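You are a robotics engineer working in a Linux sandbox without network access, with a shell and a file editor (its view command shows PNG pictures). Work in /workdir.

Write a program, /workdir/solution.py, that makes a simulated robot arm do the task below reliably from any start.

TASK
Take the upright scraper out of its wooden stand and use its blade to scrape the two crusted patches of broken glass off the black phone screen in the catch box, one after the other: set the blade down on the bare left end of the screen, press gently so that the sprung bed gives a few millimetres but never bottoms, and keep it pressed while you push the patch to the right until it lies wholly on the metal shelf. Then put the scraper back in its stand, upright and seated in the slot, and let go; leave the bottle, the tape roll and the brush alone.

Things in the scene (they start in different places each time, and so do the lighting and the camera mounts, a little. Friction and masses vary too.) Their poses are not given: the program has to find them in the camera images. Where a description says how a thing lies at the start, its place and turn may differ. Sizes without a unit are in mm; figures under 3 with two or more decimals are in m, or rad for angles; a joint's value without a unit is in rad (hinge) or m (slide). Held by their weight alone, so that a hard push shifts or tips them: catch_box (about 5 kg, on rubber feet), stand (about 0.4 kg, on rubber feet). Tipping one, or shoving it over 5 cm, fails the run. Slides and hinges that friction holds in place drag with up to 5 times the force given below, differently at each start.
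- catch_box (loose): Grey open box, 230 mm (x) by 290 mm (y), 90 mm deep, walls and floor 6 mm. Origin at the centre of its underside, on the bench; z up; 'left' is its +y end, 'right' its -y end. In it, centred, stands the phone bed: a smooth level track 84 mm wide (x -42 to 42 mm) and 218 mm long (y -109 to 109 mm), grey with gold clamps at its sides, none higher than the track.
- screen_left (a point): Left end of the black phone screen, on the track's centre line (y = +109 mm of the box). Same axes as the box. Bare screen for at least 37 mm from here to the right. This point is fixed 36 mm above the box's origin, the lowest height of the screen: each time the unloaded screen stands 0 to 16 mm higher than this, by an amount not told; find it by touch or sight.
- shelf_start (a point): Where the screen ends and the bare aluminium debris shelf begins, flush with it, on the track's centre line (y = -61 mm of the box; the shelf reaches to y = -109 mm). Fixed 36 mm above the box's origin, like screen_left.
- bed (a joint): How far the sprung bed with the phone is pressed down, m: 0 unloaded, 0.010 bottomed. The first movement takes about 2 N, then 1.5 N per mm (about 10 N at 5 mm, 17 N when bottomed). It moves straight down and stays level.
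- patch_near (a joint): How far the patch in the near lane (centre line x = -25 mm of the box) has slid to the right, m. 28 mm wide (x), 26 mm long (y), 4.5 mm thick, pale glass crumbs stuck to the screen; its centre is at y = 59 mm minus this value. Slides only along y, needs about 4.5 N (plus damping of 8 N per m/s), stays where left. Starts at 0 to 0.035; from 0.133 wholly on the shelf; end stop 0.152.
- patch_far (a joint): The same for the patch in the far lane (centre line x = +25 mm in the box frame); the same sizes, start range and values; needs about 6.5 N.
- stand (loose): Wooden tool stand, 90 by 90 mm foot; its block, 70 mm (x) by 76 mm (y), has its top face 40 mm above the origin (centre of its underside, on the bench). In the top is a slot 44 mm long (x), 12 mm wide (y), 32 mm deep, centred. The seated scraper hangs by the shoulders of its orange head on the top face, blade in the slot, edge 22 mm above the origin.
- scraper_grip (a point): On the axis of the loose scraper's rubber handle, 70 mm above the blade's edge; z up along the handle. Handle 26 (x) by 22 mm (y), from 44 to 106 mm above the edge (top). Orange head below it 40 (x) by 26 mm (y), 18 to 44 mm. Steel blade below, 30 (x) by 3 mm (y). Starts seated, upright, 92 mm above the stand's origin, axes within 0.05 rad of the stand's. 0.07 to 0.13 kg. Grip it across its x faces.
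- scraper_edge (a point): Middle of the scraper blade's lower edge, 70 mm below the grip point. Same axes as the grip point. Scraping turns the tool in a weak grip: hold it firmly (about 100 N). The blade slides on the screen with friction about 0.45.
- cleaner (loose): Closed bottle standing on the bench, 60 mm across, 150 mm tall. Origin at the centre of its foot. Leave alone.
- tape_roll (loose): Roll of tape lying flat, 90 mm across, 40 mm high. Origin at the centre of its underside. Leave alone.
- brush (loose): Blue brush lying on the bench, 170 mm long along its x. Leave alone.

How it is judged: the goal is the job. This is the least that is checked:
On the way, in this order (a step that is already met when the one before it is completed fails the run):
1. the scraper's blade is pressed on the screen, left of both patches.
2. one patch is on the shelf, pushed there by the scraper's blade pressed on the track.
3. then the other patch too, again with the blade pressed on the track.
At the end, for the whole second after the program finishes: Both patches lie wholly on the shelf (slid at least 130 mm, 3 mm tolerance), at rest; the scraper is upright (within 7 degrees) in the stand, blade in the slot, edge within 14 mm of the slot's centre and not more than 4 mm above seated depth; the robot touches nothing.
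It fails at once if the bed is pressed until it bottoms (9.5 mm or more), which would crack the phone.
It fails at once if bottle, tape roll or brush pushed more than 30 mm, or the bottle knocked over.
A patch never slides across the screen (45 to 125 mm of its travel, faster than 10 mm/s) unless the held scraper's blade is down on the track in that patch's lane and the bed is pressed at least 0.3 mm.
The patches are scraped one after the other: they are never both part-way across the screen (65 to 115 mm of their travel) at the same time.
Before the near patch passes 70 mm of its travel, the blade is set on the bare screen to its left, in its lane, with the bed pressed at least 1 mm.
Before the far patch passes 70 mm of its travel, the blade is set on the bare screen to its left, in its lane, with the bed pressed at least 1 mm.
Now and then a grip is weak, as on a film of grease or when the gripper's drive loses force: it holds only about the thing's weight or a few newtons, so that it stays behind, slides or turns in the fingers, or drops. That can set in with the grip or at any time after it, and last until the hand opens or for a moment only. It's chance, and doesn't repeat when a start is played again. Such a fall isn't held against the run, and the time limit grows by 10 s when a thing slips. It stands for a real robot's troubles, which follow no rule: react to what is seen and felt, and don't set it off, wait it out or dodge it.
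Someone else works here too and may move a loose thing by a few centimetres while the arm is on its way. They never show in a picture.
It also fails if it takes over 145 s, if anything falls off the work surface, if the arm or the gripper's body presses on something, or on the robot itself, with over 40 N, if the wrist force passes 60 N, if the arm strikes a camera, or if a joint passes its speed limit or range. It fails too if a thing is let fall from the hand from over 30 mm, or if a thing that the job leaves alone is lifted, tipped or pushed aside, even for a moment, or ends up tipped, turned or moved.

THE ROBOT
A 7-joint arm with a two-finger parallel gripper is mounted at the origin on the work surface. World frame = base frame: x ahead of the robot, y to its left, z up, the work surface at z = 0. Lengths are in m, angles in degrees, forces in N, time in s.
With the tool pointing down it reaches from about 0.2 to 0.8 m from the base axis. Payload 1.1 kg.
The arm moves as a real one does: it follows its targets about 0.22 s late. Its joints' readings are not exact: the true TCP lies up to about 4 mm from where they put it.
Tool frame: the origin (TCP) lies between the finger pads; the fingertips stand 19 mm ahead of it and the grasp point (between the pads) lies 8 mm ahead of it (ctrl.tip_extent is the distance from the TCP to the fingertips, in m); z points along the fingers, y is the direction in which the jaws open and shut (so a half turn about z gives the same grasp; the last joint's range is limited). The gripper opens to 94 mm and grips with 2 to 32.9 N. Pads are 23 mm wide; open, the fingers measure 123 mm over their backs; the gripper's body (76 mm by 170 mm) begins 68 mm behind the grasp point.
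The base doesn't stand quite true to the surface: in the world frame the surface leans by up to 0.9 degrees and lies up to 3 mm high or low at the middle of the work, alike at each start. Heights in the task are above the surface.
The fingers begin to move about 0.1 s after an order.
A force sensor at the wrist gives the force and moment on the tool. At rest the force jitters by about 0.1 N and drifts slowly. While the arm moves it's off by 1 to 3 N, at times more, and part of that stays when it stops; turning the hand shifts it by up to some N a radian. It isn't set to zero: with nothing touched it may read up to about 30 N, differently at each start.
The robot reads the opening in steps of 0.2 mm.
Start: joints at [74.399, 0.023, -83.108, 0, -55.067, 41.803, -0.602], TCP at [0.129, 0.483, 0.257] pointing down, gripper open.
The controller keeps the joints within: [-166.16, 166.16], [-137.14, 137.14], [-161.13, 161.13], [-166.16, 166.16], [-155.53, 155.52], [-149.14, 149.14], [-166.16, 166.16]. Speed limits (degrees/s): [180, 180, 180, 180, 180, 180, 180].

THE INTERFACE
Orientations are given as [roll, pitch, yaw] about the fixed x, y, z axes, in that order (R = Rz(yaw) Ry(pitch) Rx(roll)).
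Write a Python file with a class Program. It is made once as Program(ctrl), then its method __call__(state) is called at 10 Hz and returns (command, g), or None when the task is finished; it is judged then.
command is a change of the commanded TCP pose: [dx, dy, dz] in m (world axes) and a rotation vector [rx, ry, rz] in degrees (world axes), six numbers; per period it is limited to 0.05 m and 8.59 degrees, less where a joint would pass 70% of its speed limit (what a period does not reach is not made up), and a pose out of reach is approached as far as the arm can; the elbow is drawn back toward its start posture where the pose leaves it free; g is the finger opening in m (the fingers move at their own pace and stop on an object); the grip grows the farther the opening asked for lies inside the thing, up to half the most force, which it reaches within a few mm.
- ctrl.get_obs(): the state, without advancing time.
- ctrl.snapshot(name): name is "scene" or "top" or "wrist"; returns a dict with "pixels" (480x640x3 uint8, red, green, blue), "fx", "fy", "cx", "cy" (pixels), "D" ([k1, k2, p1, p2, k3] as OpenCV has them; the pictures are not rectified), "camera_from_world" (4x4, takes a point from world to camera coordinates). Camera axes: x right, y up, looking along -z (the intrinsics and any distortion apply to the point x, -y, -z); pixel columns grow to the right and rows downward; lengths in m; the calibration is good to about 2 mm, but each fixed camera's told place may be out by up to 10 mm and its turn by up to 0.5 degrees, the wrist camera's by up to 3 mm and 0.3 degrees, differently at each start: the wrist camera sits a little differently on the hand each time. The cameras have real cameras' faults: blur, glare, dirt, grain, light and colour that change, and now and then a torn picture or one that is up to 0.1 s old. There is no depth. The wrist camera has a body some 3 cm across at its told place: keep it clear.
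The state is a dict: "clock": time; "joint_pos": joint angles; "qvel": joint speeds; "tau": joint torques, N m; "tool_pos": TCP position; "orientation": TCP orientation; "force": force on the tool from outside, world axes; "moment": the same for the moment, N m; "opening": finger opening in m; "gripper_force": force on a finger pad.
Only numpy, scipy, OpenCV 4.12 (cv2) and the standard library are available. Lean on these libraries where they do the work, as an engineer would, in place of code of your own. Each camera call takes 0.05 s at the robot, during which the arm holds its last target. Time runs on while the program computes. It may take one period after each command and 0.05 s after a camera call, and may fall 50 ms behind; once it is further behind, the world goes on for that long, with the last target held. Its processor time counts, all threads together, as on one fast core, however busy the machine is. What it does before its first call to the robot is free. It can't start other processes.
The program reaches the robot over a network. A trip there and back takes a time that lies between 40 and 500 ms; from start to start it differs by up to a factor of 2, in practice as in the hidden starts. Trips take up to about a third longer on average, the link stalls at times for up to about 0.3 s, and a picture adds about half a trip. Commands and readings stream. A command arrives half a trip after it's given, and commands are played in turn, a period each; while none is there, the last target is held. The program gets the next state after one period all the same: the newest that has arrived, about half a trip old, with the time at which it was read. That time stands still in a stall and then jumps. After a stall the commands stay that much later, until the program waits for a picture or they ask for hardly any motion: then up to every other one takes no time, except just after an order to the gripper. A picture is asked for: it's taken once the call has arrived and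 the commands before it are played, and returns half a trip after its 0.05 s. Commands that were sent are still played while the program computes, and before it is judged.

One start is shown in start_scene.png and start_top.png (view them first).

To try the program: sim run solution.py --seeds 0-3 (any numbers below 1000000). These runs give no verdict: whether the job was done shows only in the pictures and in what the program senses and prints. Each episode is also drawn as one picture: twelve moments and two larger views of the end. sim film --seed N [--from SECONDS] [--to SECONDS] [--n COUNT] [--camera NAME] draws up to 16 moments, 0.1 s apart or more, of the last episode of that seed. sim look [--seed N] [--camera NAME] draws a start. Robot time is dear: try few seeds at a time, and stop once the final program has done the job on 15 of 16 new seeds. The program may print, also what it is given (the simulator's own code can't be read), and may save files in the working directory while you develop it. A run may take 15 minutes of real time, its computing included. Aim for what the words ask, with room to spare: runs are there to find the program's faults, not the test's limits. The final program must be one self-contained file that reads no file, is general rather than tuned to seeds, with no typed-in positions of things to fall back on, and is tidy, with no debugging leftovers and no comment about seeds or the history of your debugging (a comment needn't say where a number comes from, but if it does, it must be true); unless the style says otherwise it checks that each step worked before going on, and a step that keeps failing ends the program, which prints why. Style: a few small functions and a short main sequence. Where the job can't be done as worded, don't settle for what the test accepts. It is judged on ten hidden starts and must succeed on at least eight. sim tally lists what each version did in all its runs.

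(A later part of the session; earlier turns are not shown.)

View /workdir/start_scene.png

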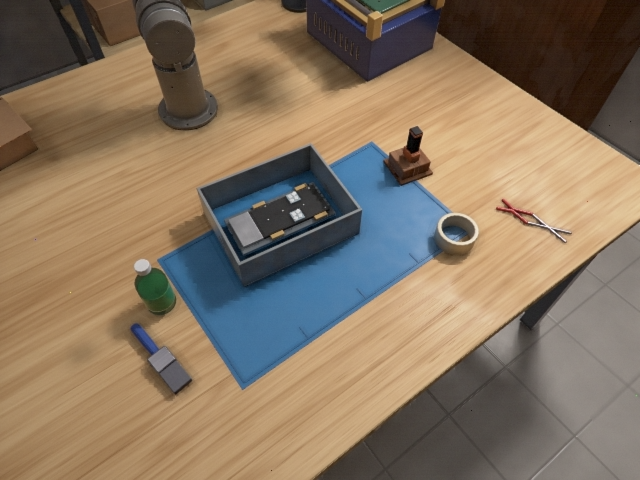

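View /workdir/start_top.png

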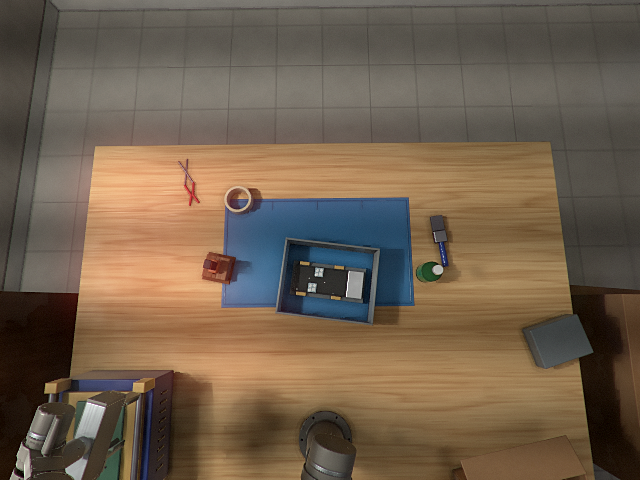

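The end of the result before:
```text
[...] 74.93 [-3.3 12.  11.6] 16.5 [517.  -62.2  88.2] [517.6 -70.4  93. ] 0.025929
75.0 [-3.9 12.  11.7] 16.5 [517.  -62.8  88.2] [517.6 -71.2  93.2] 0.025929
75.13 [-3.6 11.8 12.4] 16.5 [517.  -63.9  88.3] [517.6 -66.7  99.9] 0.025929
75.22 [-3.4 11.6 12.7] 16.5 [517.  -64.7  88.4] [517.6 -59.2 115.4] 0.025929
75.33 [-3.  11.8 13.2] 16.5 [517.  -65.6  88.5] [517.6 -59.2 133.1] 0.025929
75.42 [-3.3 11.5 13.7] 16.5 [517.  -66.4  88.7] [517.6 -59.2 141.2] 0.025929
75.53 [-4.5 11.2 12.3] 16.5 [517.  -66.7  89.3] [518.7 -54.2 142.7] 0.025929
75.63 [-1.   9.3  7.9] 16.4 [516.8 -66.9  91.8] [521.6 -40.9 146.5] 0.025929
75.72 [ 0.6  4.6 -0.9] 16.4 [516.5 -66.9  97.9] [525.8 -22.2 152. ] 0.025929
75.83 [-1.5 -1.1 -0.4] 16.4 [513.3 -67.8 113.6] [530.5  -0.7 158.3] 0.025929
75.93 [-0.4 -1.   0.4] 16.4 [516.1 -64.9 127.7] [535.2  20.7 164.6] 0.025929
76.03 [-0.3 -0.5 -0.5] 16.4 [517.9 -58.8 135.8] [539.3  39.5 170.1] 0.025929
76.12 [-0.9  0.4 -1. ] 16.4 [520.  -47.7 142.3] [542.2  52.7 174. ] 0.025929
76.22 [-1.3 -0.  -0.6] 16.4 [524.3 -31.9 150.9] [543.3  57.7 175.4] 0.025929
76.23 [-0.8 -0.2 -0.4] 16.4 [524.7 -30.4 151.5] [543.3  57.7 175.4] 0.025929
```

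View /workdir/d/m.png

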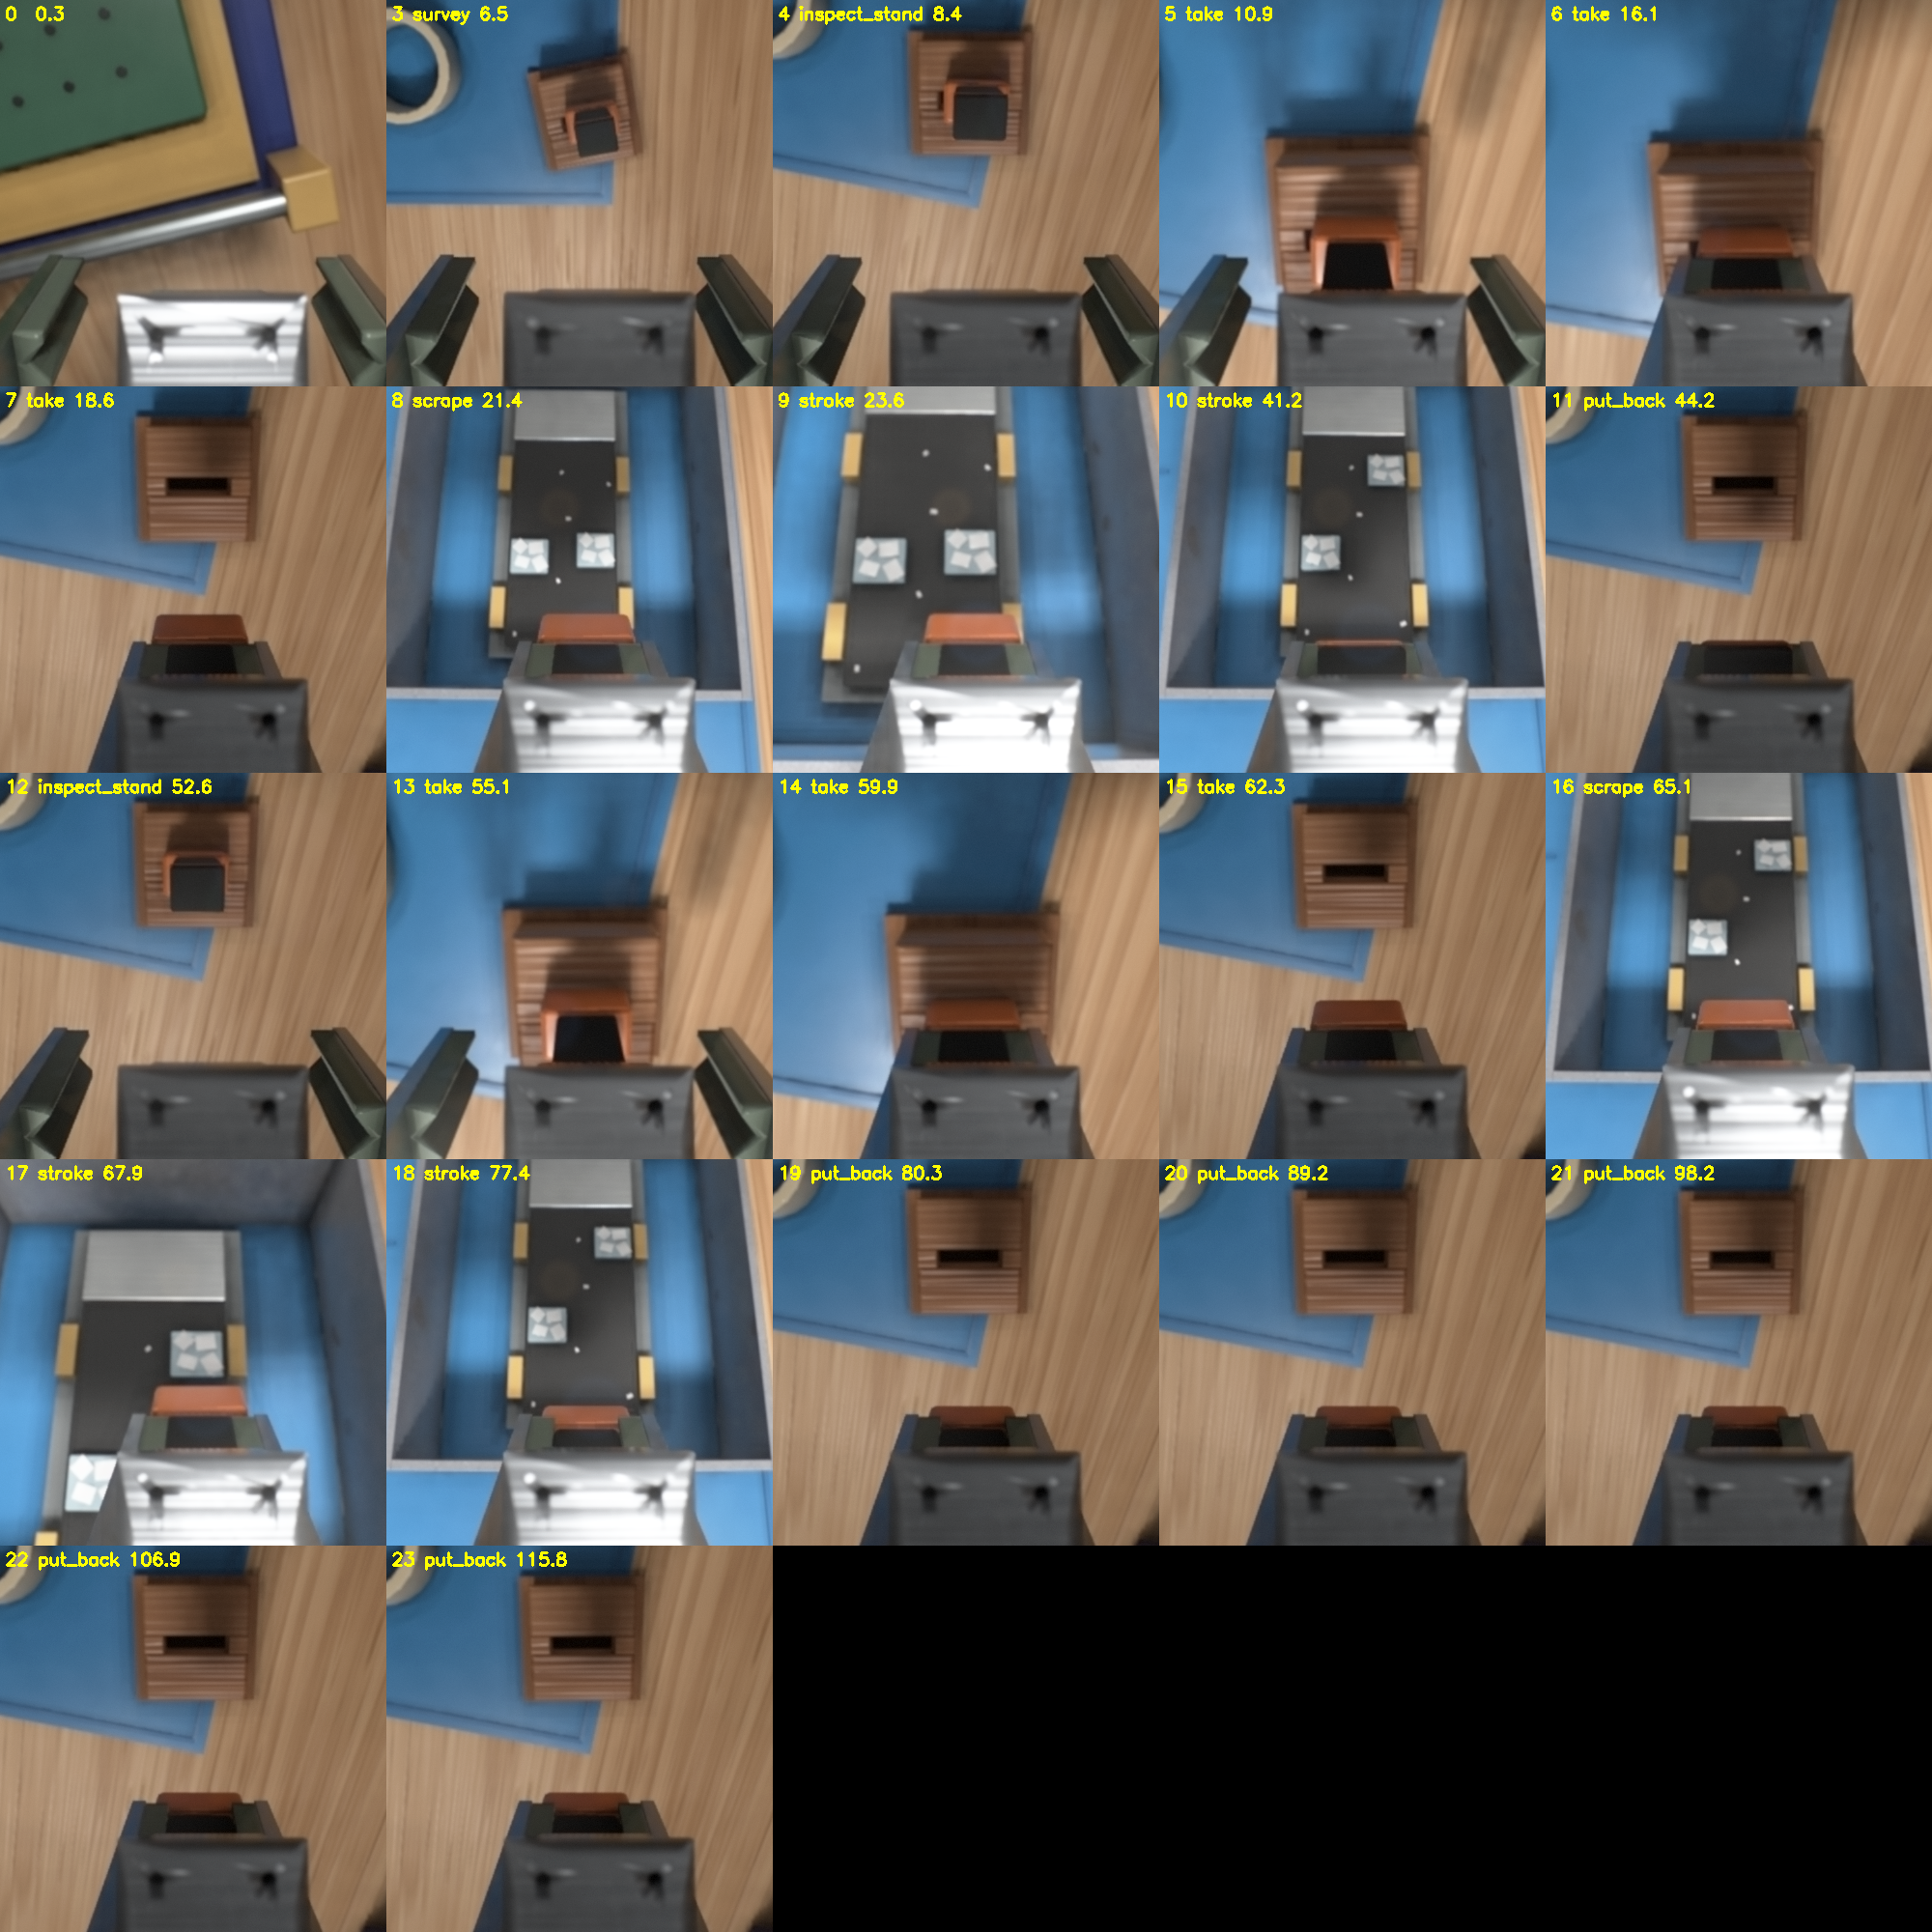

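```bash
cd /workdir && cat -n solution.py && cat dbg_tail.py fault_tail.py ed.py
```

```bash
cd /workdir && sim tally; ls -t d | head -30; cat t6.py t9.py t13.py sheet.py
```

```text
     1	"""Scrape two patches of glass off a phone screen and put the scraper back.
     2	
     3	The gripper is far too weak to keep the scraper from turning by friction alone. So
     4	the fingertips are seated on the shoulders of the scraper's head, and the scraper is
     5	leaned like a chisel, which sends most of the load along its axis.
     6	
     7	Poses are 4x4 matrices. Lengths are in m and angles in degrees unless noted. Steps
     8	that move the arm are generators that yield one command per period.
     9	"""
    10	from collections import deque
    11	from itertools import product
    12	
    13	import cv2
    14	import numpy as np
    15	from scipy.ndimage import median_filter
    16	from scipy.optimize import least_squares
    17	from scipy.signal import find_peaks
    18	from scipy.spatial.transform import Rotation, Slerp
    19	
    20	inv = np.linalg.inv
    21	
    22	PERIOD = 0.1
    23	OPEN, AROUND_HANDLE, SHUT = 0.09, 0.028, 0.0
    24	SEATED_EDGE = 0.022         # the seated scraper's edge above the stand's origin
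    25	STAND_TOP = 0.040
    26	SHOULDERS = 0.044           # the head's shoulders above the scraper's edge
    27	FINGERTIPS = 0.019          # ahead of the TCP
    28	LANES = (-0.025, 0.025)
    29	PATCH_HOME = 0.072          # y in the box frame that no patch reaches beyond
    30	STROKE_END = -0.068
    31	BED_PRELOAD, BED_STIFFNESS = 2.0, 1500.0    # N, N/m
    32	MOST_PRESS, MOST_PUSH = 13.5, 24.0          # N
    33	GOOD_FIT = 0.36
    34	
    35	
    36	class Failure(Exception):
    37	    """A step could not be done; the message says why."""
    38	
    39	
    40	# ---------------------------------------------------------------- geometry
    41	
    42	def pose(x=0.0, y=0.0, z=0.0, roll=0.0, pitch=0.0, yaw=0.0):
    43	    T = np.eye(4)
    44	    T[:3, :3] = Rotation.from_euler("xyz", [roll, pitch, yaw], degrees=True).as_matrix()
    45	    T[:3, 3] = x, y, z
    46	    return T
    47	
    48	
    49	def apply(T, points):
    50	    return np.asarray(points) @ T[:3, :3].T + T[:3, 3]
    51	
    52	
    53	def angles(T):
    54	    return Rotation.from_matrix(T[:3, :3]).as_euler("xyz", degrees=True)
    55	
    56	
    57	def gap(A, B):
    58	    """Distance and angle between two poses."""
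    59	    D = inv(A) @ B
    60	    return np.linalg.norm(D[:3, 3]), np.degrees(Rotation.from_matrix(D[:3, :3]).magnitude())
    61	
    62	
    63	def levelled(T):
    64	    return pose(*T[:3, 3], yaw=angles(T)[2])
    65	
    66	
    67	DOWN = pose(roll=180, yaw=90)       # jaws along x, wrist camera on the -y side
    68	SEATED_GRIP = inv(pose(z=SHOULDERS + FINGERTIPS) @ DOWN)    # the scraper in the TCP frame
    69	OVER_STAND = pose(y=0.06, z=0.19) @ DOWN    # puts the wrist camera above the slot
    70	OVER_BED = pose(y=0.105, z=0.085, roll=-33) @ inv(SEATED_GRIP)
    71	
    72	
    73	# ---------------------------------------------------------------- vision
    74	
    75	class View:
    76	    """An undistorted picture with its projection and its colour gradients."""
    77	
    78	    def __init__(self, shot):
    79	        K = np.array([[shot["fx"], 0, shot["cx"]], [0, shot["fy"], shot["cy"]], [0, 0, 1]])
    80	        camera = np.asarray(shot["camera_from_world"])
    81	        self.rgb = cv2.undistort(shot["pixels"], K, np.asarray(shot["D"])).astype(np.float32)
    82	        self.projection = K @ np.diag([1, -1, -1]) @ camera[:3]
    83	        self.eye = inv(camera)[:3, 3]
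    84	        self.last_row = len(self.rgb) - 8
    85	        opponent = cv2.transform(self.rgb, np.array([[1, 1, 1], [4, -4, 0], [0, 4, -4]]) / 3)
    86	        light = cv2.blur(opponent[..., 0], (31, 31))[..., None] + 25
    87	        self.coarse, self.fine = (
    88	            [cv2.Sobel(cv2.GaussianBlur(opponent, None, blur), -1, dx, 1 - dx) * (blur / 8) / light
    89	             for dx in (1, 0)] for blur in (2, 1))
    90	
    91	    def pixels(self, points):
    92	        h = apply(self.projection, points)
    93	        return h[..., :2] / h[..., 2:]
    94	
    95	    def plan(self, frame, low, high, step):
    96	        """The picture as seen square-on on the xy plane of a frame; rows run along y."""
    97	        grid = np.array([[step, 0, low[0]], [0, step, low[1]], [0, 0, 0], [0, 0, 1]])
    98	        size = np.round(np.subtract(high, low) / step).astype(int) + 1
    99	        return cv2.warpPerspective(self.rgb, self.projection @ frame @ grid, size,
   100	                                   flags=cv2.INTER_LINEAR | cv2.WARP_INVERSE_MAP)
   101	
   102	
   103	class Model:
   104	    """Points on the edges of blocks, each given as (x0, x1, y0, y1, z0, z1) in mm."""
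   105	
   106	    def __init__(self, blocks, spacing=3):
   107	        blocks = np.reshape(blocks, (-1, 3, 2)) / 1000
   108	        solid = blocks[np.ptp(blocks, axis=2).min(axis=1) > 0]
   109	        self.low, self.high = solid[..., 0] + 2e-4, solid[..., 1] - 2e-4
   110	        points, along = [], []
   111	        for block in blocks:
   112	            for axis in range(3):
   113	                ticks = [np.unique(span) for span in block]
   114	                count = int(np.ptp(block[axis]) * 1000 / spacing) + 1
   115	                ticks[axis] = np.linspace(*block[axis], count)[1:-1]
   116	                points.append(np.stack(np.meshgrid(*ticks), -1).reshape(-1, 3))
   117	                along.append(np.tile(np.eye(3)[axis], (len(points[-1]), 1)))
   118	        self.points, self.along = np.vstack(points), np.vstack(along)
   119	
   120	    def visible(self, view, T):
   121	        """The points in sight at pose T, their pixels, and the edge normals there."""
   122	        points = self.points[:, None]
   123	        ray = apply(inv(T), view.eye) - points + 1e-9
   124	        a, b = (self.low - points) / ray, (self.high - points) / ray
   125	        enter, leave = np.minimum(a, b).max(axis=2), np.maximum(a, b).min(axis=2)
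   126	        uv = view.pixels(apply(T, self.points))
   127	        tangent = view.pixels(apply(T, self.points + 1e-3 * self.along)) - uv
   128	        length = np.linalg.norm(tangent, axis=1)
   129	        keep = (~((enter < leave) & (leave > 0)).any(axis=1) & (length > 0.3 * length.max())
   130	                & (uv > 8).all(axis=1) & (uv < (view.rgb.shape[1] - 8, view.last_row)).all(axis=1))
   131	        return self.points[keep], uv[keep], tangent[keep, ::-1] * (1, -1) / length[keep, None]
   132	
   133	
   134	def raised(blocks, mm):
   135	    return np.add(blocks, (0, 0, 0, 0, mm, mm)).tolist()
   136	
   137	
   138	SCRAPER_BLOCKS = [(-15, 15, -1.5, 1.5, 0, 18), (-19.5, 19.5, -12.5, 12.5, 19, 44),
   139	                  (-12.5, 12.5, -10.5, 10.5, 44, 106)]
   140	SCRAPER_PARTS = [(SCRAPER_BLOCKS[1], 1), (SCRAPER_BLOCKS[2], 0),       # block, is it orange?
   141	                 ((-13, 13, -11.5, -11, 97, 103), 1)]
   142	STAND_BLOCKS = [(-45, 45, -45, 45, 0, 8), (-35, 35, -38, 38, 8, 40)]
   143	SCRAPER = Model(SCRAPER_BLOCKS, spacing=2)
   144	EMPTY_STAND = Model(STAND_BLOCKS + [(-22, 22, -6, 6, 40, 40)] * 3)     # the slot counts threefold
   145	FULL_STAND = Model(STAND_BLOCKS + raised(SCRAPER_BLOCKS, 1000 * SEATED_EDGE))
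   146	BED = Model([(-42, 42, -109, -61, 0, 0)]        # shelf and clamps, z = 0 on the screen
   147	            + [(x, x + 10.5, y, y + 31, 0, 0) for x in (-53.5, 43) for y in (-46.5, 64)])
   148	
   149	
   150	def contrast(gradients, uv, normals):
   151	    """Strength of the colour edge across the given normals."""
   152	    gx, gy = (cv2.remap(g, uv.astype(np.float32), None, cv2.INTER_LINEAR) for g in gradients)
   153	    normals = normals.astype(np.float32)
   154	    return np.linalg.norm(gx * normals[..., :1] + gy * normals[..., 1:], axis=-1)
   155	
   156	
   157	def evidence(strength):
   158	    return strength / (strength + 0.04)
   159	
   160	
   161	def refine(view, model, start, spread):
   162	    """Pull a pose onto the picture's edges. Returns it and the fit's quality, 0 to 1.
   163	
   164	    spread holds the expected errors of start, as the arguments of pose()."""
   165	    x, quality = np.zeros(6), 0.0
   166	    for reach in (6, 4, 3, 2):
   167	        points, uv, normals = model.visible(view, start @ pose(*x * spread))
   168	        if len(points) < 12:
   169	            return start, 0.0
   170	        offsets = np.arange(-reach, reach + 0.1, 0.25)
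   171	        strength = contrast(view.fine, uv[:, None] + offsets[:, None] * normals[:, None],
   172	                            normals[:, None])
   173	        peak = (strength * np.exp(-0.5 * (offsets / reach) ** 2)).argmax(axis=1)
   174	        weight = evidence(strength[np.arange(len(peak)), peak]) * (abs(offsets[peak]) < reach)
   175	        edges = uv + offsets[peak, None] * normals
   176	        quality = np.mean(weight * (abs(offsets[peak]) < 1.5))
   177	
   178	        def misfit(x):
   179	            error = view.pixels(apply(start @ pose(*x * spread), points)) - edges
   180	            return np.r_[weight * (error * normals).sum(axis=1), 0.7 * x]
   181	
   182	        x = least_squares(misfit, x, loss="soft_l1", f_scale=0.5, max_nfev=5).x
   183	    return start @ pose(*x * spread), quality
   184	
   185	
   186	def find(view, model, guess, turn, reach=0.051):
   187	    """Find a thing that stands level, within a given turn and reach of a guess."""
   188	    ticks = np.linspace(-reach, reach, 35)
   189	    shifts = np.stack(np.meshgrid(ticks, ticks, 0), -1).reshape(-1, 1, 3)
   190	    candidates = []
   191	    for yaw in range(-turn, turn + 1, 4):
   192	        T = guess @ pose(yaw=yaw)
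   193	        points, _, normals = model.visible(view, T)
   194	        if len(points) >= 12:
   195	            some = slice(None, None, len(points) // 100 + 1)
   196	            uv = view.pixels(apply(T, points[some]) + shifts)
   197	            score = evidence(contrast(view.coarse, uv, normals[some])).mean(axis=1)
   198	            candidates.append((score.max(), pose(*shifts[score.argmax(), 0]) @ T))
   199	    candidates.sort(key=lambda candidate: -candidate[0])
   200	    fits = [refine(view, model, T, (0.01, 0.01, 0.008, 0.2, 0.2, 5)) for _, T in candidates[:3]]
   201	    T, quality = max(fits, key=lambda fit: fit[1], default=(guess, 0.0))
   202	    return levelled(T), quality
   203	
   204	
   205	def see_grip(view, tcp, before, slid):
   206	    """The held scraper's pose in the TCP frame, from where its orange parts show.
   207	
   208	    Between the pads it can only turn about the jaws' axis and slide; slid is the slide to
   209	    expect. The pose it had before stands unless the picture speaks clearly against it."""
   210	    seated, pivot = tcp @ SEATED_GRIP, pose(z=SHOULDERS + 0.004)
   211	    column, row = view.pixels(apply(seated, (0, -0.0115, SHOULDERS))).astype(int)
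   212	    corner = np.array([column - 75, row - 130])
   213	    red, green, _ = cv2.split(np.log(view.rgb[corner[1]:row + 14, corner[0]:column + 75] + 10))
   214	    redness = cv2.GaussianBlur(red - green, None, 1)
   215	    ground = max(np.percentile(redness[:, np.r_[:15, -15:0]], 85), 0)
   216	    threshold = max(ground + 0.1, (ground + np.percentile(redness[:, 55:95], 97)) / 2)
   217	    too_dark = np.median(red[redness >= min(threshold, redness.max())]) - 0.45
   218	    orange = np.clip(np.minimum(redness - threshold, red - too_dark) / 0.08, -1, 1)
   219	
   220	    def outline(T, block):
   221	        corners = np.stack(np.meshgrid(*np.reshape(block, (3, 2)) / 1000), -1).reshape(-1, 3)
   222	        return cv2.convexHull(np.int32(8 * (view.pixels(apply(T, corners)) - corner)))
   223	
   224	    pads = [(outline(seated, (x, x + 12, -11.5, 11.5, 44, 96)), 0) for x in (-25, 13)]
   225	
   226	    def overlap(grip):
   227	        parts = [(outline(tcp @ grip, block), is_orange) for block, is_orange in SCRAPER_PARTS]
   228	        mask = np.zeros(orange.shape, np.uint8)
   229	        for hull, is_orange in parts + pads:
   230	            cv2.fillConvexPoly(mask, hull, is_orange, shift=3)
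   231	        return orange[mask > 0].sum()
   232	
   233	    def moved(turn, slide, offset):
   234	        change = pose(y=offset / 1000, roll=turn) @ pose(z=-slide / 1000)
   235	        return SEATED_GRIP @ pivot @ change @ inv(pivot)
   236	
   237	    def merit(change):
   238	        surprise = np.abs(np.subtract(change, (0, 1000 * max(slid, 0), 0)))
   239	        return overlap(moved(*change)) - surprise @ (2, 30, 10)
   240	
   241	    turn, slide, _ = max(product(range(-48, 49, 4), range(0, 45, 4), [0]), key=merit)
   242	    nearby = product(range(turn - 4, turn + 5), range(max(slide - 8, 0), slide + 5, 2),
   243	                     range(-4, 5))
   244	    grip = moved(*max(nearby, key=merit))
   245	    return grip if overlap(grip) > overlap(before) + 350 else before
   246	
   247	
   248	def steps_along(view, frame, low, high):
   249	    """Places along a frame's y axis, and how much paler it is just below each than above."""
   250	    step = 0.0005
   251	    strip = view.plan(frame, (-0.008, low), (0.008, high), step)
   252	    shade = np.log(np.median(strip.max(axis=2), axis=1) + 20)
   253	    paler = np.convolve(shade, np.repeat([-1, 1], 8) / 8, "valid")
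   254	    return low + step * (np.arange(len(paler)) + 7.5), paler
   255	
   256	
   257	def see_patch(view, bed, lane):
   258	    """The y of a patch's left edge, or None if the screen is bare in this lane."""
   259	    frame = bed @ pose(z=0.003)
   260	    y, between_lanes = steps_along(view, frame, -0.075, 0.08)
   261	    _, left = steps_along(view, frame @ pose(lane), -0.075, 0.08)
   262	    _, right = steps_along(view, frame @ pose(lane, -0.028), -0.075, 0.08)
   263	    shelf = (between_lanes * (y < -0.05)).argmax()
   264	    # Glare may wash out one edge, and the right edge does not show against the shelf.
   265	    strength = left + (-right).clip(0) * (y > y[shelf] + 0.03)
   266	    strength[y < y[shelf] + 0.004] = 0
   267	    return y[strength.argmax()] if strength.max() > 0.5 * between_lanes[shelf] else None
   268	
   269	
   270	def handle_end(view, tcp):
   271	    """Where the black handle is seen to meet the head, along the seated scraper's axis."""
   272	    z, paler = steps_along(view, tcp @ SEATED_GRIP @ pose(y=-0.011, roll=90), -0.015, 0.06)
   273	    peaks, _ = find_peaks(paler, height=0.14)
   274	    return z[peaks[-1]] if len(peaks) else z[0]
   275	
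   276	
   277	def see_seated_scraper(view, stand):
   278	    """The pose of the scraper in its stand, seen from above; None if its black top is not there."""
   279	    scraper, _ = find(view, SCRAPER, stand @ pose(z=SEATED_EDGE), turn=16, reach=0.009)
   280	    top = view.plan(scraper @ pose(z=0.106), (-0.009, -0.008), (0.009, 0.008), 0.001)
   281	    wood = view.plan(stand @ pose(z=STAND_TOP), (-0.035, -0.038), (0.035, 0.038), 0.002)
   282	    return scraper if np.percentile(top[..., 0], 85) < 0.75 * np.median(wood[..., 0]) else None
< truncated lines 283-427 >
...fts its end.
   428	        self.grip = SEATED_GRIP @ pose(y=np.clip(0.48 * (self.seated_at - 0.046), -0.004, 0.004))
   429	
   430	
   431	# ---------------------------------------------------------------- steps
   432	
   433	def locate(robot, model, guess, viewpoint, turn=12, settled=0.012):
   434	    """Look from a viewpoint relative to a thing until it is found where it was expected.
   435	
   436	    Returns its pose and the picture; the pose is None if the thing is not to be seen."""
   437	    for _ in range(4):
   438	        yield from robot.move(guess @ viewpoint)
   439	        view = yield from robot.look()
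   440	        found, quality = find(view, model, guess, turn)
   441	        if quality > GOOD_FIT:
   442	            if gap(guess, found)[0] < settled:
   443	                return found, view
   444	            guess = found
   445	    return None, view
   446	
   447	
   448	def has_moved(robot, model, T):
   449	    """A last look from close by: is the thing seen to be somewhere else by now?"""
   450	    found, quality = find((yield from robot.look()), model, T, turn=4)
   451	    return quality > GOOD_FIT and np.linalg.norm((found - T)[:2, 3]) > 0.012
   452	
   453	
   454	def survey(robot):
   455	    """Find the bed roughly, and the stand with the scraper in it."""
   456	    views = [View(robot.ctrl.snapshot(name)) for name in ("top", "scene")]
   457	    bed = spot_bed(views)
   458	    viewpoint = pose(y=0.05, z=0.25) @ DOWN
   459	    for guess in spot_stands(views, bed):
   460	        if gap(robot.target, viewpoint)[1] > 90:    # turn clockwise: the last joint has room there
   461	            halfway = (guess[:3, 3] + viewpoint[:3, 3] + robot.target[:3, 3]) / 2
   462	            yield from robot.move(pose(*halfway, yaw=90) @ DOWN, guess @ viewpoint)
   463	        stand, _ = yield from locate(robot, FULL_STAND, guess, viewpoint, turn=52, settled=0.06)
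   464	        if stand is not None:
   465	            return bed, pose(*stand[:2, 3], yaw=angles(stand)[2])
   466	    raise Failure("the stand with the scraper is nowhere to be seen")
   467	
   468	
   469	def locate_stand(robot, model, stand):
   470	    """Like locate, but keeps the stand's height, which a picture does not tell well."""
   471	    found, view = yield from locate(robot, model, stand, OVER_STAND, settled=0.02)
   472	    if found is None:
   473	        raise Failure("the stand is not to be seen")
   474	    return pose(*found[:2, 3], stand[2, 3], yaw=angles(found)[2]), found, view
   475	
   476	
   477	def inspect_stand(robot, stand):
   478	    """Poses of the stand and of the scraper, which must be upright in it."""
   479	    for _ in range(2):
   480	        stand, seen, view = yield from locate_stand(robot, FULL_STAND, stand)
   481	        scraper = see_seated_scraper(view, seen)
   482	        if scraper is not None:
   483	            scraper[2, 3] = stand[2, 3] + SEATED_EDGE
   484	            return stand, scraper
   485	    raise Failure("the scraper is not upright in its stand")
   486	
   487	
   488	def take(robot, stand, scraper):
   489	    """Grip the handle across its x faces, fingertips on the head's shoulders, and lift.
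   490	
   491	    Returns the stand's pose with its height as felt."""
   492	    hand = scraper @ inv(SEATED_GRIP)
   493	    yield from robot.move(pose(z=0.085) @ hand, pose(z=0.012) @ hand, speed=0.2)
   494	    if not (yield from has_moved(robot, FULL_STAND, stand)):
   495	        robot.fingers = AROUND_HANDLE
   496	        yield from robot.wait(0.6)
   497	        if (yield from robot.touch_down(depth=0.026, speed=0.006)):
   498	            stand = pose(z=robot.tcp[2, 3] - hand[2, 3]) @ stand
   499	            yield from robot.shut()
   500	        else:
   501	            robot.fingers = OPEN
   502	            yield from robot.wait(0.7)
   503	    yield from robot.move(pose(z=0.09) @ hand, stand @ OVER_STAND, speed=0.2)
   504	    yield from robot.look()
   505	    return stand
   506	
   507	
   508	def steepest_lean(y):
   509	    """How far the scraper may lean back at y before the fingers come near the box's rim."""
   510	    to_wall, to_rim, room = 0.139 - y, 0.059, 0.015
   511	    lean = np.arccos(room / np.hypot(to_wall, to_rim)) - np.arctan2(to_rim, to_wall)
   512	    return min(np.degrees(lean), 39)
   513	
   514	
   515	def stroke(robot, bed, lane, start):
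   516	    """Press the blade on the screen and push toward the shelf under force control.
   517	
   518	    Returns None at the end of the lane, or the reason for stopping short."""
   519	    hand = pose(roll=-steepest_lean(start)) @ inv(SEATED_GRIP)
   520	    hand[:3, 3] -= (hand @ robot.grip)[:3, 3]       # the hand's pose relative to the edge
   521	    y, z = start, 0.009
   522	    yield from robot.move(bed @ pose(lane, y, z) @ hand, speed=0.15)
   523	    if (yield from has_moved(robot, BED, bed)):
   524	        return "the box was moved"
   525	    zero = yield from robot.tare()
   526	    unseen = deque(maxlen=8)    # height changes that the late readings do not show yet
   527	    screen, speed = None, 0.0
   528	    while robot.grip_is_sound:
   529	        _, push, press = (robot.state["force"] - zero) @ bed[:3, :3]
   530	        edge = (inv(bed) @ robot.tcp @ robot.grip)[:3, 3]
   531	        if edge[1] < STROKE_END:
   532	            return None
   533	        if press > MOST_PRESS or push > MOST_PUSH:
   534	            return f"too much force ({press:.0f} N down, {push:.0f} N along)"
   535	        if z < -0.025 or y < STROKE_END - 0.04:
   536	            return "the blade does not follow"
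   537	
   538	        # The unloaded screen's height, as felt, stays put unless the scraper turns.
   539	        felt = edge[2] + max(press - BED_PRELOAD, 0) / BED_STIFFNESS
   540	        if y == start and (screen is None or press < 0.8):
   541	            screen = felt if press > 1.5 else None
   542	        elif not -0.003 < felt - screen < 0.0017:
   543	            robot.slipped = True
   544	            break
   545	        else:
   546	            screen += np.clip(felt - screen, -0.003 * speed, 0.003 * speed)
   547	
   548	        # A harder push calls for a harder press, to keep the load along the scraper.
   549	        wanted = max(np.interp(start - y, (0.006, 0.016), (6.5, 8)), min(5.5 + 0.28 * push, 9.2))
   550	        unseen.append(0.2 * ((press - wanted) / BED_STIFFNESS - sum(unseen)))
   551	        z += unseen[-1]
   552	        # The hand's height wanders in step with its travel while sticking joints break loose,
   553	        # as at the start: go slowly there, and whenever the press is off.
   554	        speed = min(np.interp(start - y, (0.009, 0.027), (0.0035, 0.014)),
   555	                    np.interp(press - wanted, (1.5, 3.5), (0.014, 0.004)),
   556	                    0.003 + 0.7 * (edge[1] - STROKE_END)) * (press > 3.5)
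   557	        y -= speed * PERIOD
   558	        yield robot.step(bed @ pose(lane, y, z) @ hand)
   559	    return "the scraper slipped"
   560	
   561	
   562	def scrape(robot, bed, unswept):
   563	    """Clear the lanes in turn, striking each from unswept once the blade has run its length.
   564	
   565	    Returns the bed's pose, and False if a new grip is needed to finish."""
   566	    for _ in range(6):
   567	        bed, view = yield from locate(robot, BED, bed, OVER_BED, settled=0.03)
   568	        if bed is None:
   569	            raise Failure("the phone bed is not to be seen")
   570	        patches = {x: see_patch(view, bed, x) for x in LANES}
   571	        lanes = [x for x in LANES if x in unswept or patches[x] is not None]
   572	        if not lanes or not robot.grip_is_sound:
   573	            return bed, not lanes
   574	        edges = [PATCH_HOME if patches[x] is None else patches[x] for x in lanes]
   575	        if edges[0] > 0.03:     # hardly moved: begin at the left end, left of both patches
   576	            start = np.clip(max(edges), PATCH_HOME - 0.004, PATCH_HOME) + 0.009
   577	        else:
   578	            start = edges[0] + 0.012
   579	        trouble = yield from stroke(robot, bed, lanes[0], start)
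   580	        if trouble:
   581	            print(f"stroke stopped short: {trouble}")
   582	        else:
   583	            unswept.discard(lanes[0])
   584	        back = bed @ pose(y=0.012, z=0.018) @ inv(bed) @ robot.target
   585	        yield from robot.move(back, pose(z=0.03) @ back)
   586	    raise Failure("the patches will not go onto the shelf")
   587	
   588	
   589	def put_back(robot, stand):
   590	    """Lower the blade into the slot until the head rests on the stand, then let go."""
   591	    for offset in (0, 0.005, -0.005, 0.01, -0.01):
   592	        stand, _, _ = yield from locate_stand(robot, EMPTY_STAND, stand)
   593	        if not robot.holding:
   594	            break
   595	        above = stand @ pose(y=offset, z=STAND_TOP + 0.005) @ inv(robot.grip)
   596	        yield from robot.move(pose(z=0.03) @ above, above, speed=0.2)
   597	        felt = yield from robot.touch_down(depth=0.033, speed=0.009)
   598	        edge = (inv(stand) @ robot.tcp @ robot.grip)[2, 3]
   599	        if felt and edge < (SEATED_EDGE + STAND_TOP) / 2:
   600	            seated = robot.tcp      # take the load off, or the opening fingers flick the head
   601	            yield from robot.move(pose(z=0.012) @ seated)
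   602	            yield from robot.wait(0.3)
   603	            yield from robot.move(pose(z=0.001) @ seated)
   604	            yield from robot.wait(0.3)
   605	            break
   606	        yield from robot.move(pose(z=0.03) @ above, speed=0.2)
   607	    else:
   608	        raise Failure("the blade will not go into the slot")
   609	    robot.fingers = OPEN
   610	    yield from robot.wait(0.4)
   611	    yield from robot.move(pose(z=0.085) @ robot.target, speed=0.2)
   612	    return stand
   613	
   614	
   615	def job(robot):
   616	    bed, stand = yield from survey(robot)
   617	    stand, scraper = yield from inspect_stand(robot, stand)
   618	    unswept = set(LANES)
   619	    for _ in range(5):
   620	        stand = yield from take(robot, stand, scraper)
   621	        done = False
   622	        if robot.grip_is_sound:
   623	            bed, done = yield from scrape(robot, bed, unswept)
   624	        if robot.holding:
   625	            stand = yield from put_back(robot, stand)
   626	        robot.fingers = OPEN
   627	        stand, scraper = yield from inspect_stand(robot, stand)
   628	        if done:
   629	            print("done: both patches are on the shelf and the scraper is in its stand")
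   630	            return
   631	        print("no sound grip on the scraper: taking it anew")
   632	    raise Failure("the scraper keeps slipping")
   633	
   634	
   635	class Program:
   636	    def __init__(self, ctrl):
   637	        self.robot = Robot(ctrl)
   638	        self.steps = job(self.robot)
   639	
   640	    def __call__(self, state):
   641	        self.robot.state = state
   642	        try:
   643	            return next(self.steps, None)
   644	        except Failure as reason:
   645	            print(f"stopped: {reason}")
   646	            return None

# ---- debug wrapper
import pickle,time
np.set_printoptions(precision=1,suppress=True,linewidth=170)
LOG=[];PICS=[];TAG=['']
def show(T): return None if T is None else np.r_[T[:3,3]*1000,angles(T)]
def now(): return f"{LOG[-1]['clock']:.1f}" if LOG else '0'
def wrap(name):
    f=globals()[name]
    def g(*a,**k):
        TAG[0]=name; r=yield from f(*a,**k)
        if name in('stroke','put_back','take','scrape'): print(now(),name,'->',r if name=='stroke' else (show(r)[2].round(1),round(a[0].seated_at*1000,1)) if name=='take' else '')
        return r
    globals()[name]=g
for n in STEPS: wrap(n)
_find=find
def find(v,m,g,*a,**k):
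    T,q=_find(v,m,g,*a,**k); print(now(),' find',[k for k in('BED','FULL_STAND','EMPTY_STAND','SCRAPER') if globals()[k] is m][0],show(T)[[0,1,2,5]],round(q,2)); return T,q
_sg=see_grip
def see_grip(v,t,*b):
    g=_sg(v,t,*b); print(now(),' grip y,z,roll',show(inv(SEATED_GRIP@pose(z=.048))@g@pose(z=.048))[1:4],'handle',round(1000*handle_end(v,t),1)); return g
_pe=see_patch
def see_patch(*a):
    r=_pe(*a); print('       edge',r and round(r*1000,1),end='' if a[2]<.01 else '\n'); return r
_rf=refine
def refine(v,m,*a):
    T,q=_rf(v,m,*a)
    return T,q
_stroke=stroke
def stroke(robot,bed,*a):
    i=len(LOG); r=yield from _stroke(robot,bed,*a)
    L=LOG[i:]; E=np.array([(inv(bed)@pose(*s['tool_pos'],*s['orientation'])@robot.grip)[:3,3] for s in L])*1000
    k=np.argmax(E[:,2]<10.5)+5; F=(np.array([s['force'] for s in L])-L[min(k,len(L)-1)]['force'])@bed[:3,:3]; mv=E[:,1]<a[1]*1000-3; mv[:k]=False
    c=k+np.argmax(F[k:,2]>1.5)
    if mv.any(): print(f'       contact z {E[c,2]:.1f} N {F[mv,2].min():.1f}..{F[k:,2].max():.1f} H med {np.median(F[mv,1]):.1f} max {F[k:,1].max():.1f} zmin {E[:,2].min():.1f} end {E[-1]} onset {E[np.argmax(mv&(F[:,1]>4.5)),1]:.1f}')
    STROKES.append((np.array([s['clock'] for s in L]),E,F)); return r
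STROKES=[]
class Ctl:
    def __init__(s,c): s.c=c; s.get_obs=c.get_obs
    def snapshot(s,n):
        p=s.c.snapshot(n); PICS.append(dict(p,name=n,st=s.c.get_obs(),tag=TAG[0])); return p
_P=Program
class Program(_P):
    def __init__(s,c): super().__init__(Ctl(c))
    def __call__(s,st):
        LOG.append(dict(st,cmd=s.robot.target,tag=TAG[0]))
        try: r=super().__call__(st)
        except Exception: s.save(); raise
        if r is None or 143<st['clock']<143.15: s.save()
        return r
    def save(s):
        f=f'd/r_{time.time():.2f}.pkl'; pickle.dump((PICS,LOG,STROKES),open(f,'wb')); print(f,'j7 max',max(l['joint_pos'][6] for l in LOG))
_P2=Program
class Program(_P2):
    weak=False; n=0; t0=None
    def __call__(s,st):
        r=super().__call__(st)
        if r is None: return r
        if r[1]>.05: s.weak=False; s.t0=None
        if not s.weak and s.n<len(EV) and r[1]==0:
            kind,dt=EV[s.n]; f=st['force']-LOG[0]['force']
            if s.t0 is None and (kind=='grip' or kind=='push' and f[1]>8 and TAG[0]=='stroke'): s.t0=st['clock']
            if s.t0 is not None and st['clock']>=s.t0+dt: s.weak=True; s.n+=1; print(now(),'INJECT',kind)
        return (r[0],G) if s.weak and r[1]==0 else r
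    def save(s):
        super().save()
        for t,E,F in STROKES:
            f0=[l for l in LOG if l['clock']>=t[0]+3.2][0]['force'] if t[-1]>t[0]+3.2 else 0
            print('peak N',round(max(l['force'][2]-f0[2] for l in LOG if t[0]<l['clock']<t[-1]+1.5),1),'min pad',round(min(l['gripper_force'] for l in LOG if t[0]<l['clock']<t[-1]),1))
s=open('solution.py').read()
def rep(a,b):
    global s
    assert a in s,a
    s=s.replace(a,b)
def between(a,b,new):
    global s
    i=s.index(a); j=s.index(b,i); s=s[:i]+new+s[j:]
def save(): open('solution.py','w').write(s)
```

```text
versions 1-7: 13 runs
version 8, x4.py: 1 runs, on seeds 3; peak wrist force 13 N, highest fall 0 mm, largest shift of a thing to be left alone 0 mm
version 9, x4.py: 1 runs, on seeds 3; peak wrist force 24 N, highest fall 0 mm, largest shift of a thing to be left alone 0 mm
version 10, run_dbg.py: 2 runs, on seeds 3,39; peak wrist force 23 N, highest fall 18 mm, largest shift of a thing to be left alone 0 mm
version 11, run_dbg.py: 2 runs, on seeds 3,39; peak wrist force 19 N, highest fall 0 mm, largest shift of a thing to be left alone 0 mm
version 12, run_dbg.py: 4 runs, on seeds 100-103; peak wrist force 34 N, highest fall 0 mm, largest shift of a thing to be left alone 0 mm
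version 13, run_dbg.py: 4 runs, on seeds 104-107; peak wrist force 27 N, highest fall 0 mm, largest shift of a thing to be left alone 0 mm
version 14, probe.py: 1 runs, on seeds 1; peak wrist force 1 N, highest fall 0 mm, largest shift of a thing to be left alone 0 mm
version 15, run_dbg.py: 4 runs, on seeds 104,108-110; peak wrist force 29 N, highest fall 0 mm, largest shift of a thing to be left alone 0 mm
version 16, fb.py: 1 runs, on seeds 106; peak wrist force 19 N, highest fall 0 mm, largest shift of a thing to be left alone 0 mm
version 17, fa.py: 1 runs, on seeds 110; peak wrist force 24 N, highest fall 0 mm, largest shift of a thing to be left alone 0 mm
version 18, fa.py: 1 runs, on seeds 110; peak wrist force 21 N, highest fall 4 mm, largest shift of a thing to be left alone 0 mm
version 19, fb.py: 1 runs, on seeds 106; peak wrist force 21 N, highest fall 3 mm, largest shift of a thing to be left alone 0 mm
The program as it stands hasn't run.
m.png
fb.txt
fa.txt
r_1799221525.34.pkl
r_1799221129.13.pkl
r_1799221074.22.pkl
r_1799220579.63.pkl
r_1799220575.25.pkl
r_1799220564.54.pkl
r_1799220553.22.pkl
m2.png
r_1799219988.16.pkl
r_1799219977.71.pkl
r_1799219953.91.pkl
r_1799219894.42.pkl
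r_1799219540.21.pkl
r_1799219534.65.pkl
r_1799219528.67.pkl
r_1799219512.54.pkl
r_1799218927.76.pkl
r_1799218767.81.pkl
m3.png
r_1799218106.09.pkl
r_1799217834.19.pkl
x4_1799217102.20.pkl
x4_1799216729.02.pkl
x3_1799216476.70.pkl
x2_1799216167.52.pkl
x1_1799215914.83.pkl
p2_1799215599.87.pkl
import pickle,glob,time
exec(open('solution.py').read().replace("    return grip if overlap","    view.m=overlap(grip)-overlap(before); view.g=grip\n    return grip if overlap"))
np.set_printoptions(precision=0,suppress=True,linewidth=150)
def show(T): return np.r_[T[:3,3]*1000,angles(T)]
tcp=lambda q: pose(*q['st']['tool_pos'],*q['st']['orientation'])
import sys
for f in sorted(glob.glob('d/x[34]_*'))+sorted(glob.glob('d/r_*')):
    p=pickle.load(open(f,'rb'))[0]; print(f); g=SEATED_GRIP
    for i,q in enumerate(p):
        if q['st']['opening']<.03 and i>3: v=View(q); g=see_grip(v,tcp(q),g); print(i,show(inv(SEATED_GRIP@pose(z=.048))@v.g@pose(z=.048))[1:4],int(v.m),'h',round(handle_end(v,tcp(q))*1000,1),end='; ')
        else: g=SEATED_GRIP
    print()
import pickle,glob,sys,numpy as np
from plot import *
P=[]
for a in sys.argv[1:]:
    f,*k=a.split(':'); p,l,S=pickle.load(open(glob.glob(f'd/r_*{f}*')[0],'rb'))
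    for i,(t,E,F) in enumerate(S):
        if k and str(i) not in k: continue
        m=E[:,2]<3
        if m.sum()>3: P+=[(f'{f} stroke {i}: Fx Fy Fz, z, felt',[(t[m],F[m,i]) for i in range(3)]+[(t[m],E[m,2]),(t[m],E[m,2]+np.maximum(F[m,2]-2,0)/1.5)])]
plot(P,H=260)
import pickle,glob
from solution import *
for f in sorted(glob.glob('d/r_*'))[2:]:
    p=pickle.load(open(f,'rb'))[0]; o=[]
    for q in p:
        if q['name']!='wrist' or q['st']['opening']>.03: continue
        tcp=pose(*q['st']['tool_pos'],*q['st']['orientation']); v=View(q)
        z,pl=steps_along(v,tcp@SEATED_GRIP@pose(y=-.011,roll=90),-.015,.06); pk=find_peaks(pl,height=.04)[0][::-1]; h=handle_end(v,tcp)
        j=pk[abs(z[pk]-h).argmin()]; o.append(f"{pl[j]:.2f}"+''.join(f'(!{pl[k]:.2f})' for k in pk if k>j))
    print(f[-11:-4],*o)
import cv2,numpy as np,pickle,glob,sys
f=sorted(glob.glob(f'd/{sys.argv[1]}_*'))[int(sys.argv[2]) if len(sys.argv)>2 else -1]
p,l=pickle.load(open(f,'rb'))[:2]; r=[]
for i,q in enumerate(p):
    if q['name']!='wrist': continue
    im=q['pixels'][40:440,120:520,::-1].copy(); cv2.putText(im,f"{i} {q['tag']} {q['st']['clock']:.1f}",(5,20),0,.6,(0,255,255),2); r.append(im)
while len(r)%5: r.append(r[0]*0)
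cv2.imwrite('d/m.png',np.vstack([np.hstack(r[i:i+5]) for i in range(0,len(r),5)]))
```

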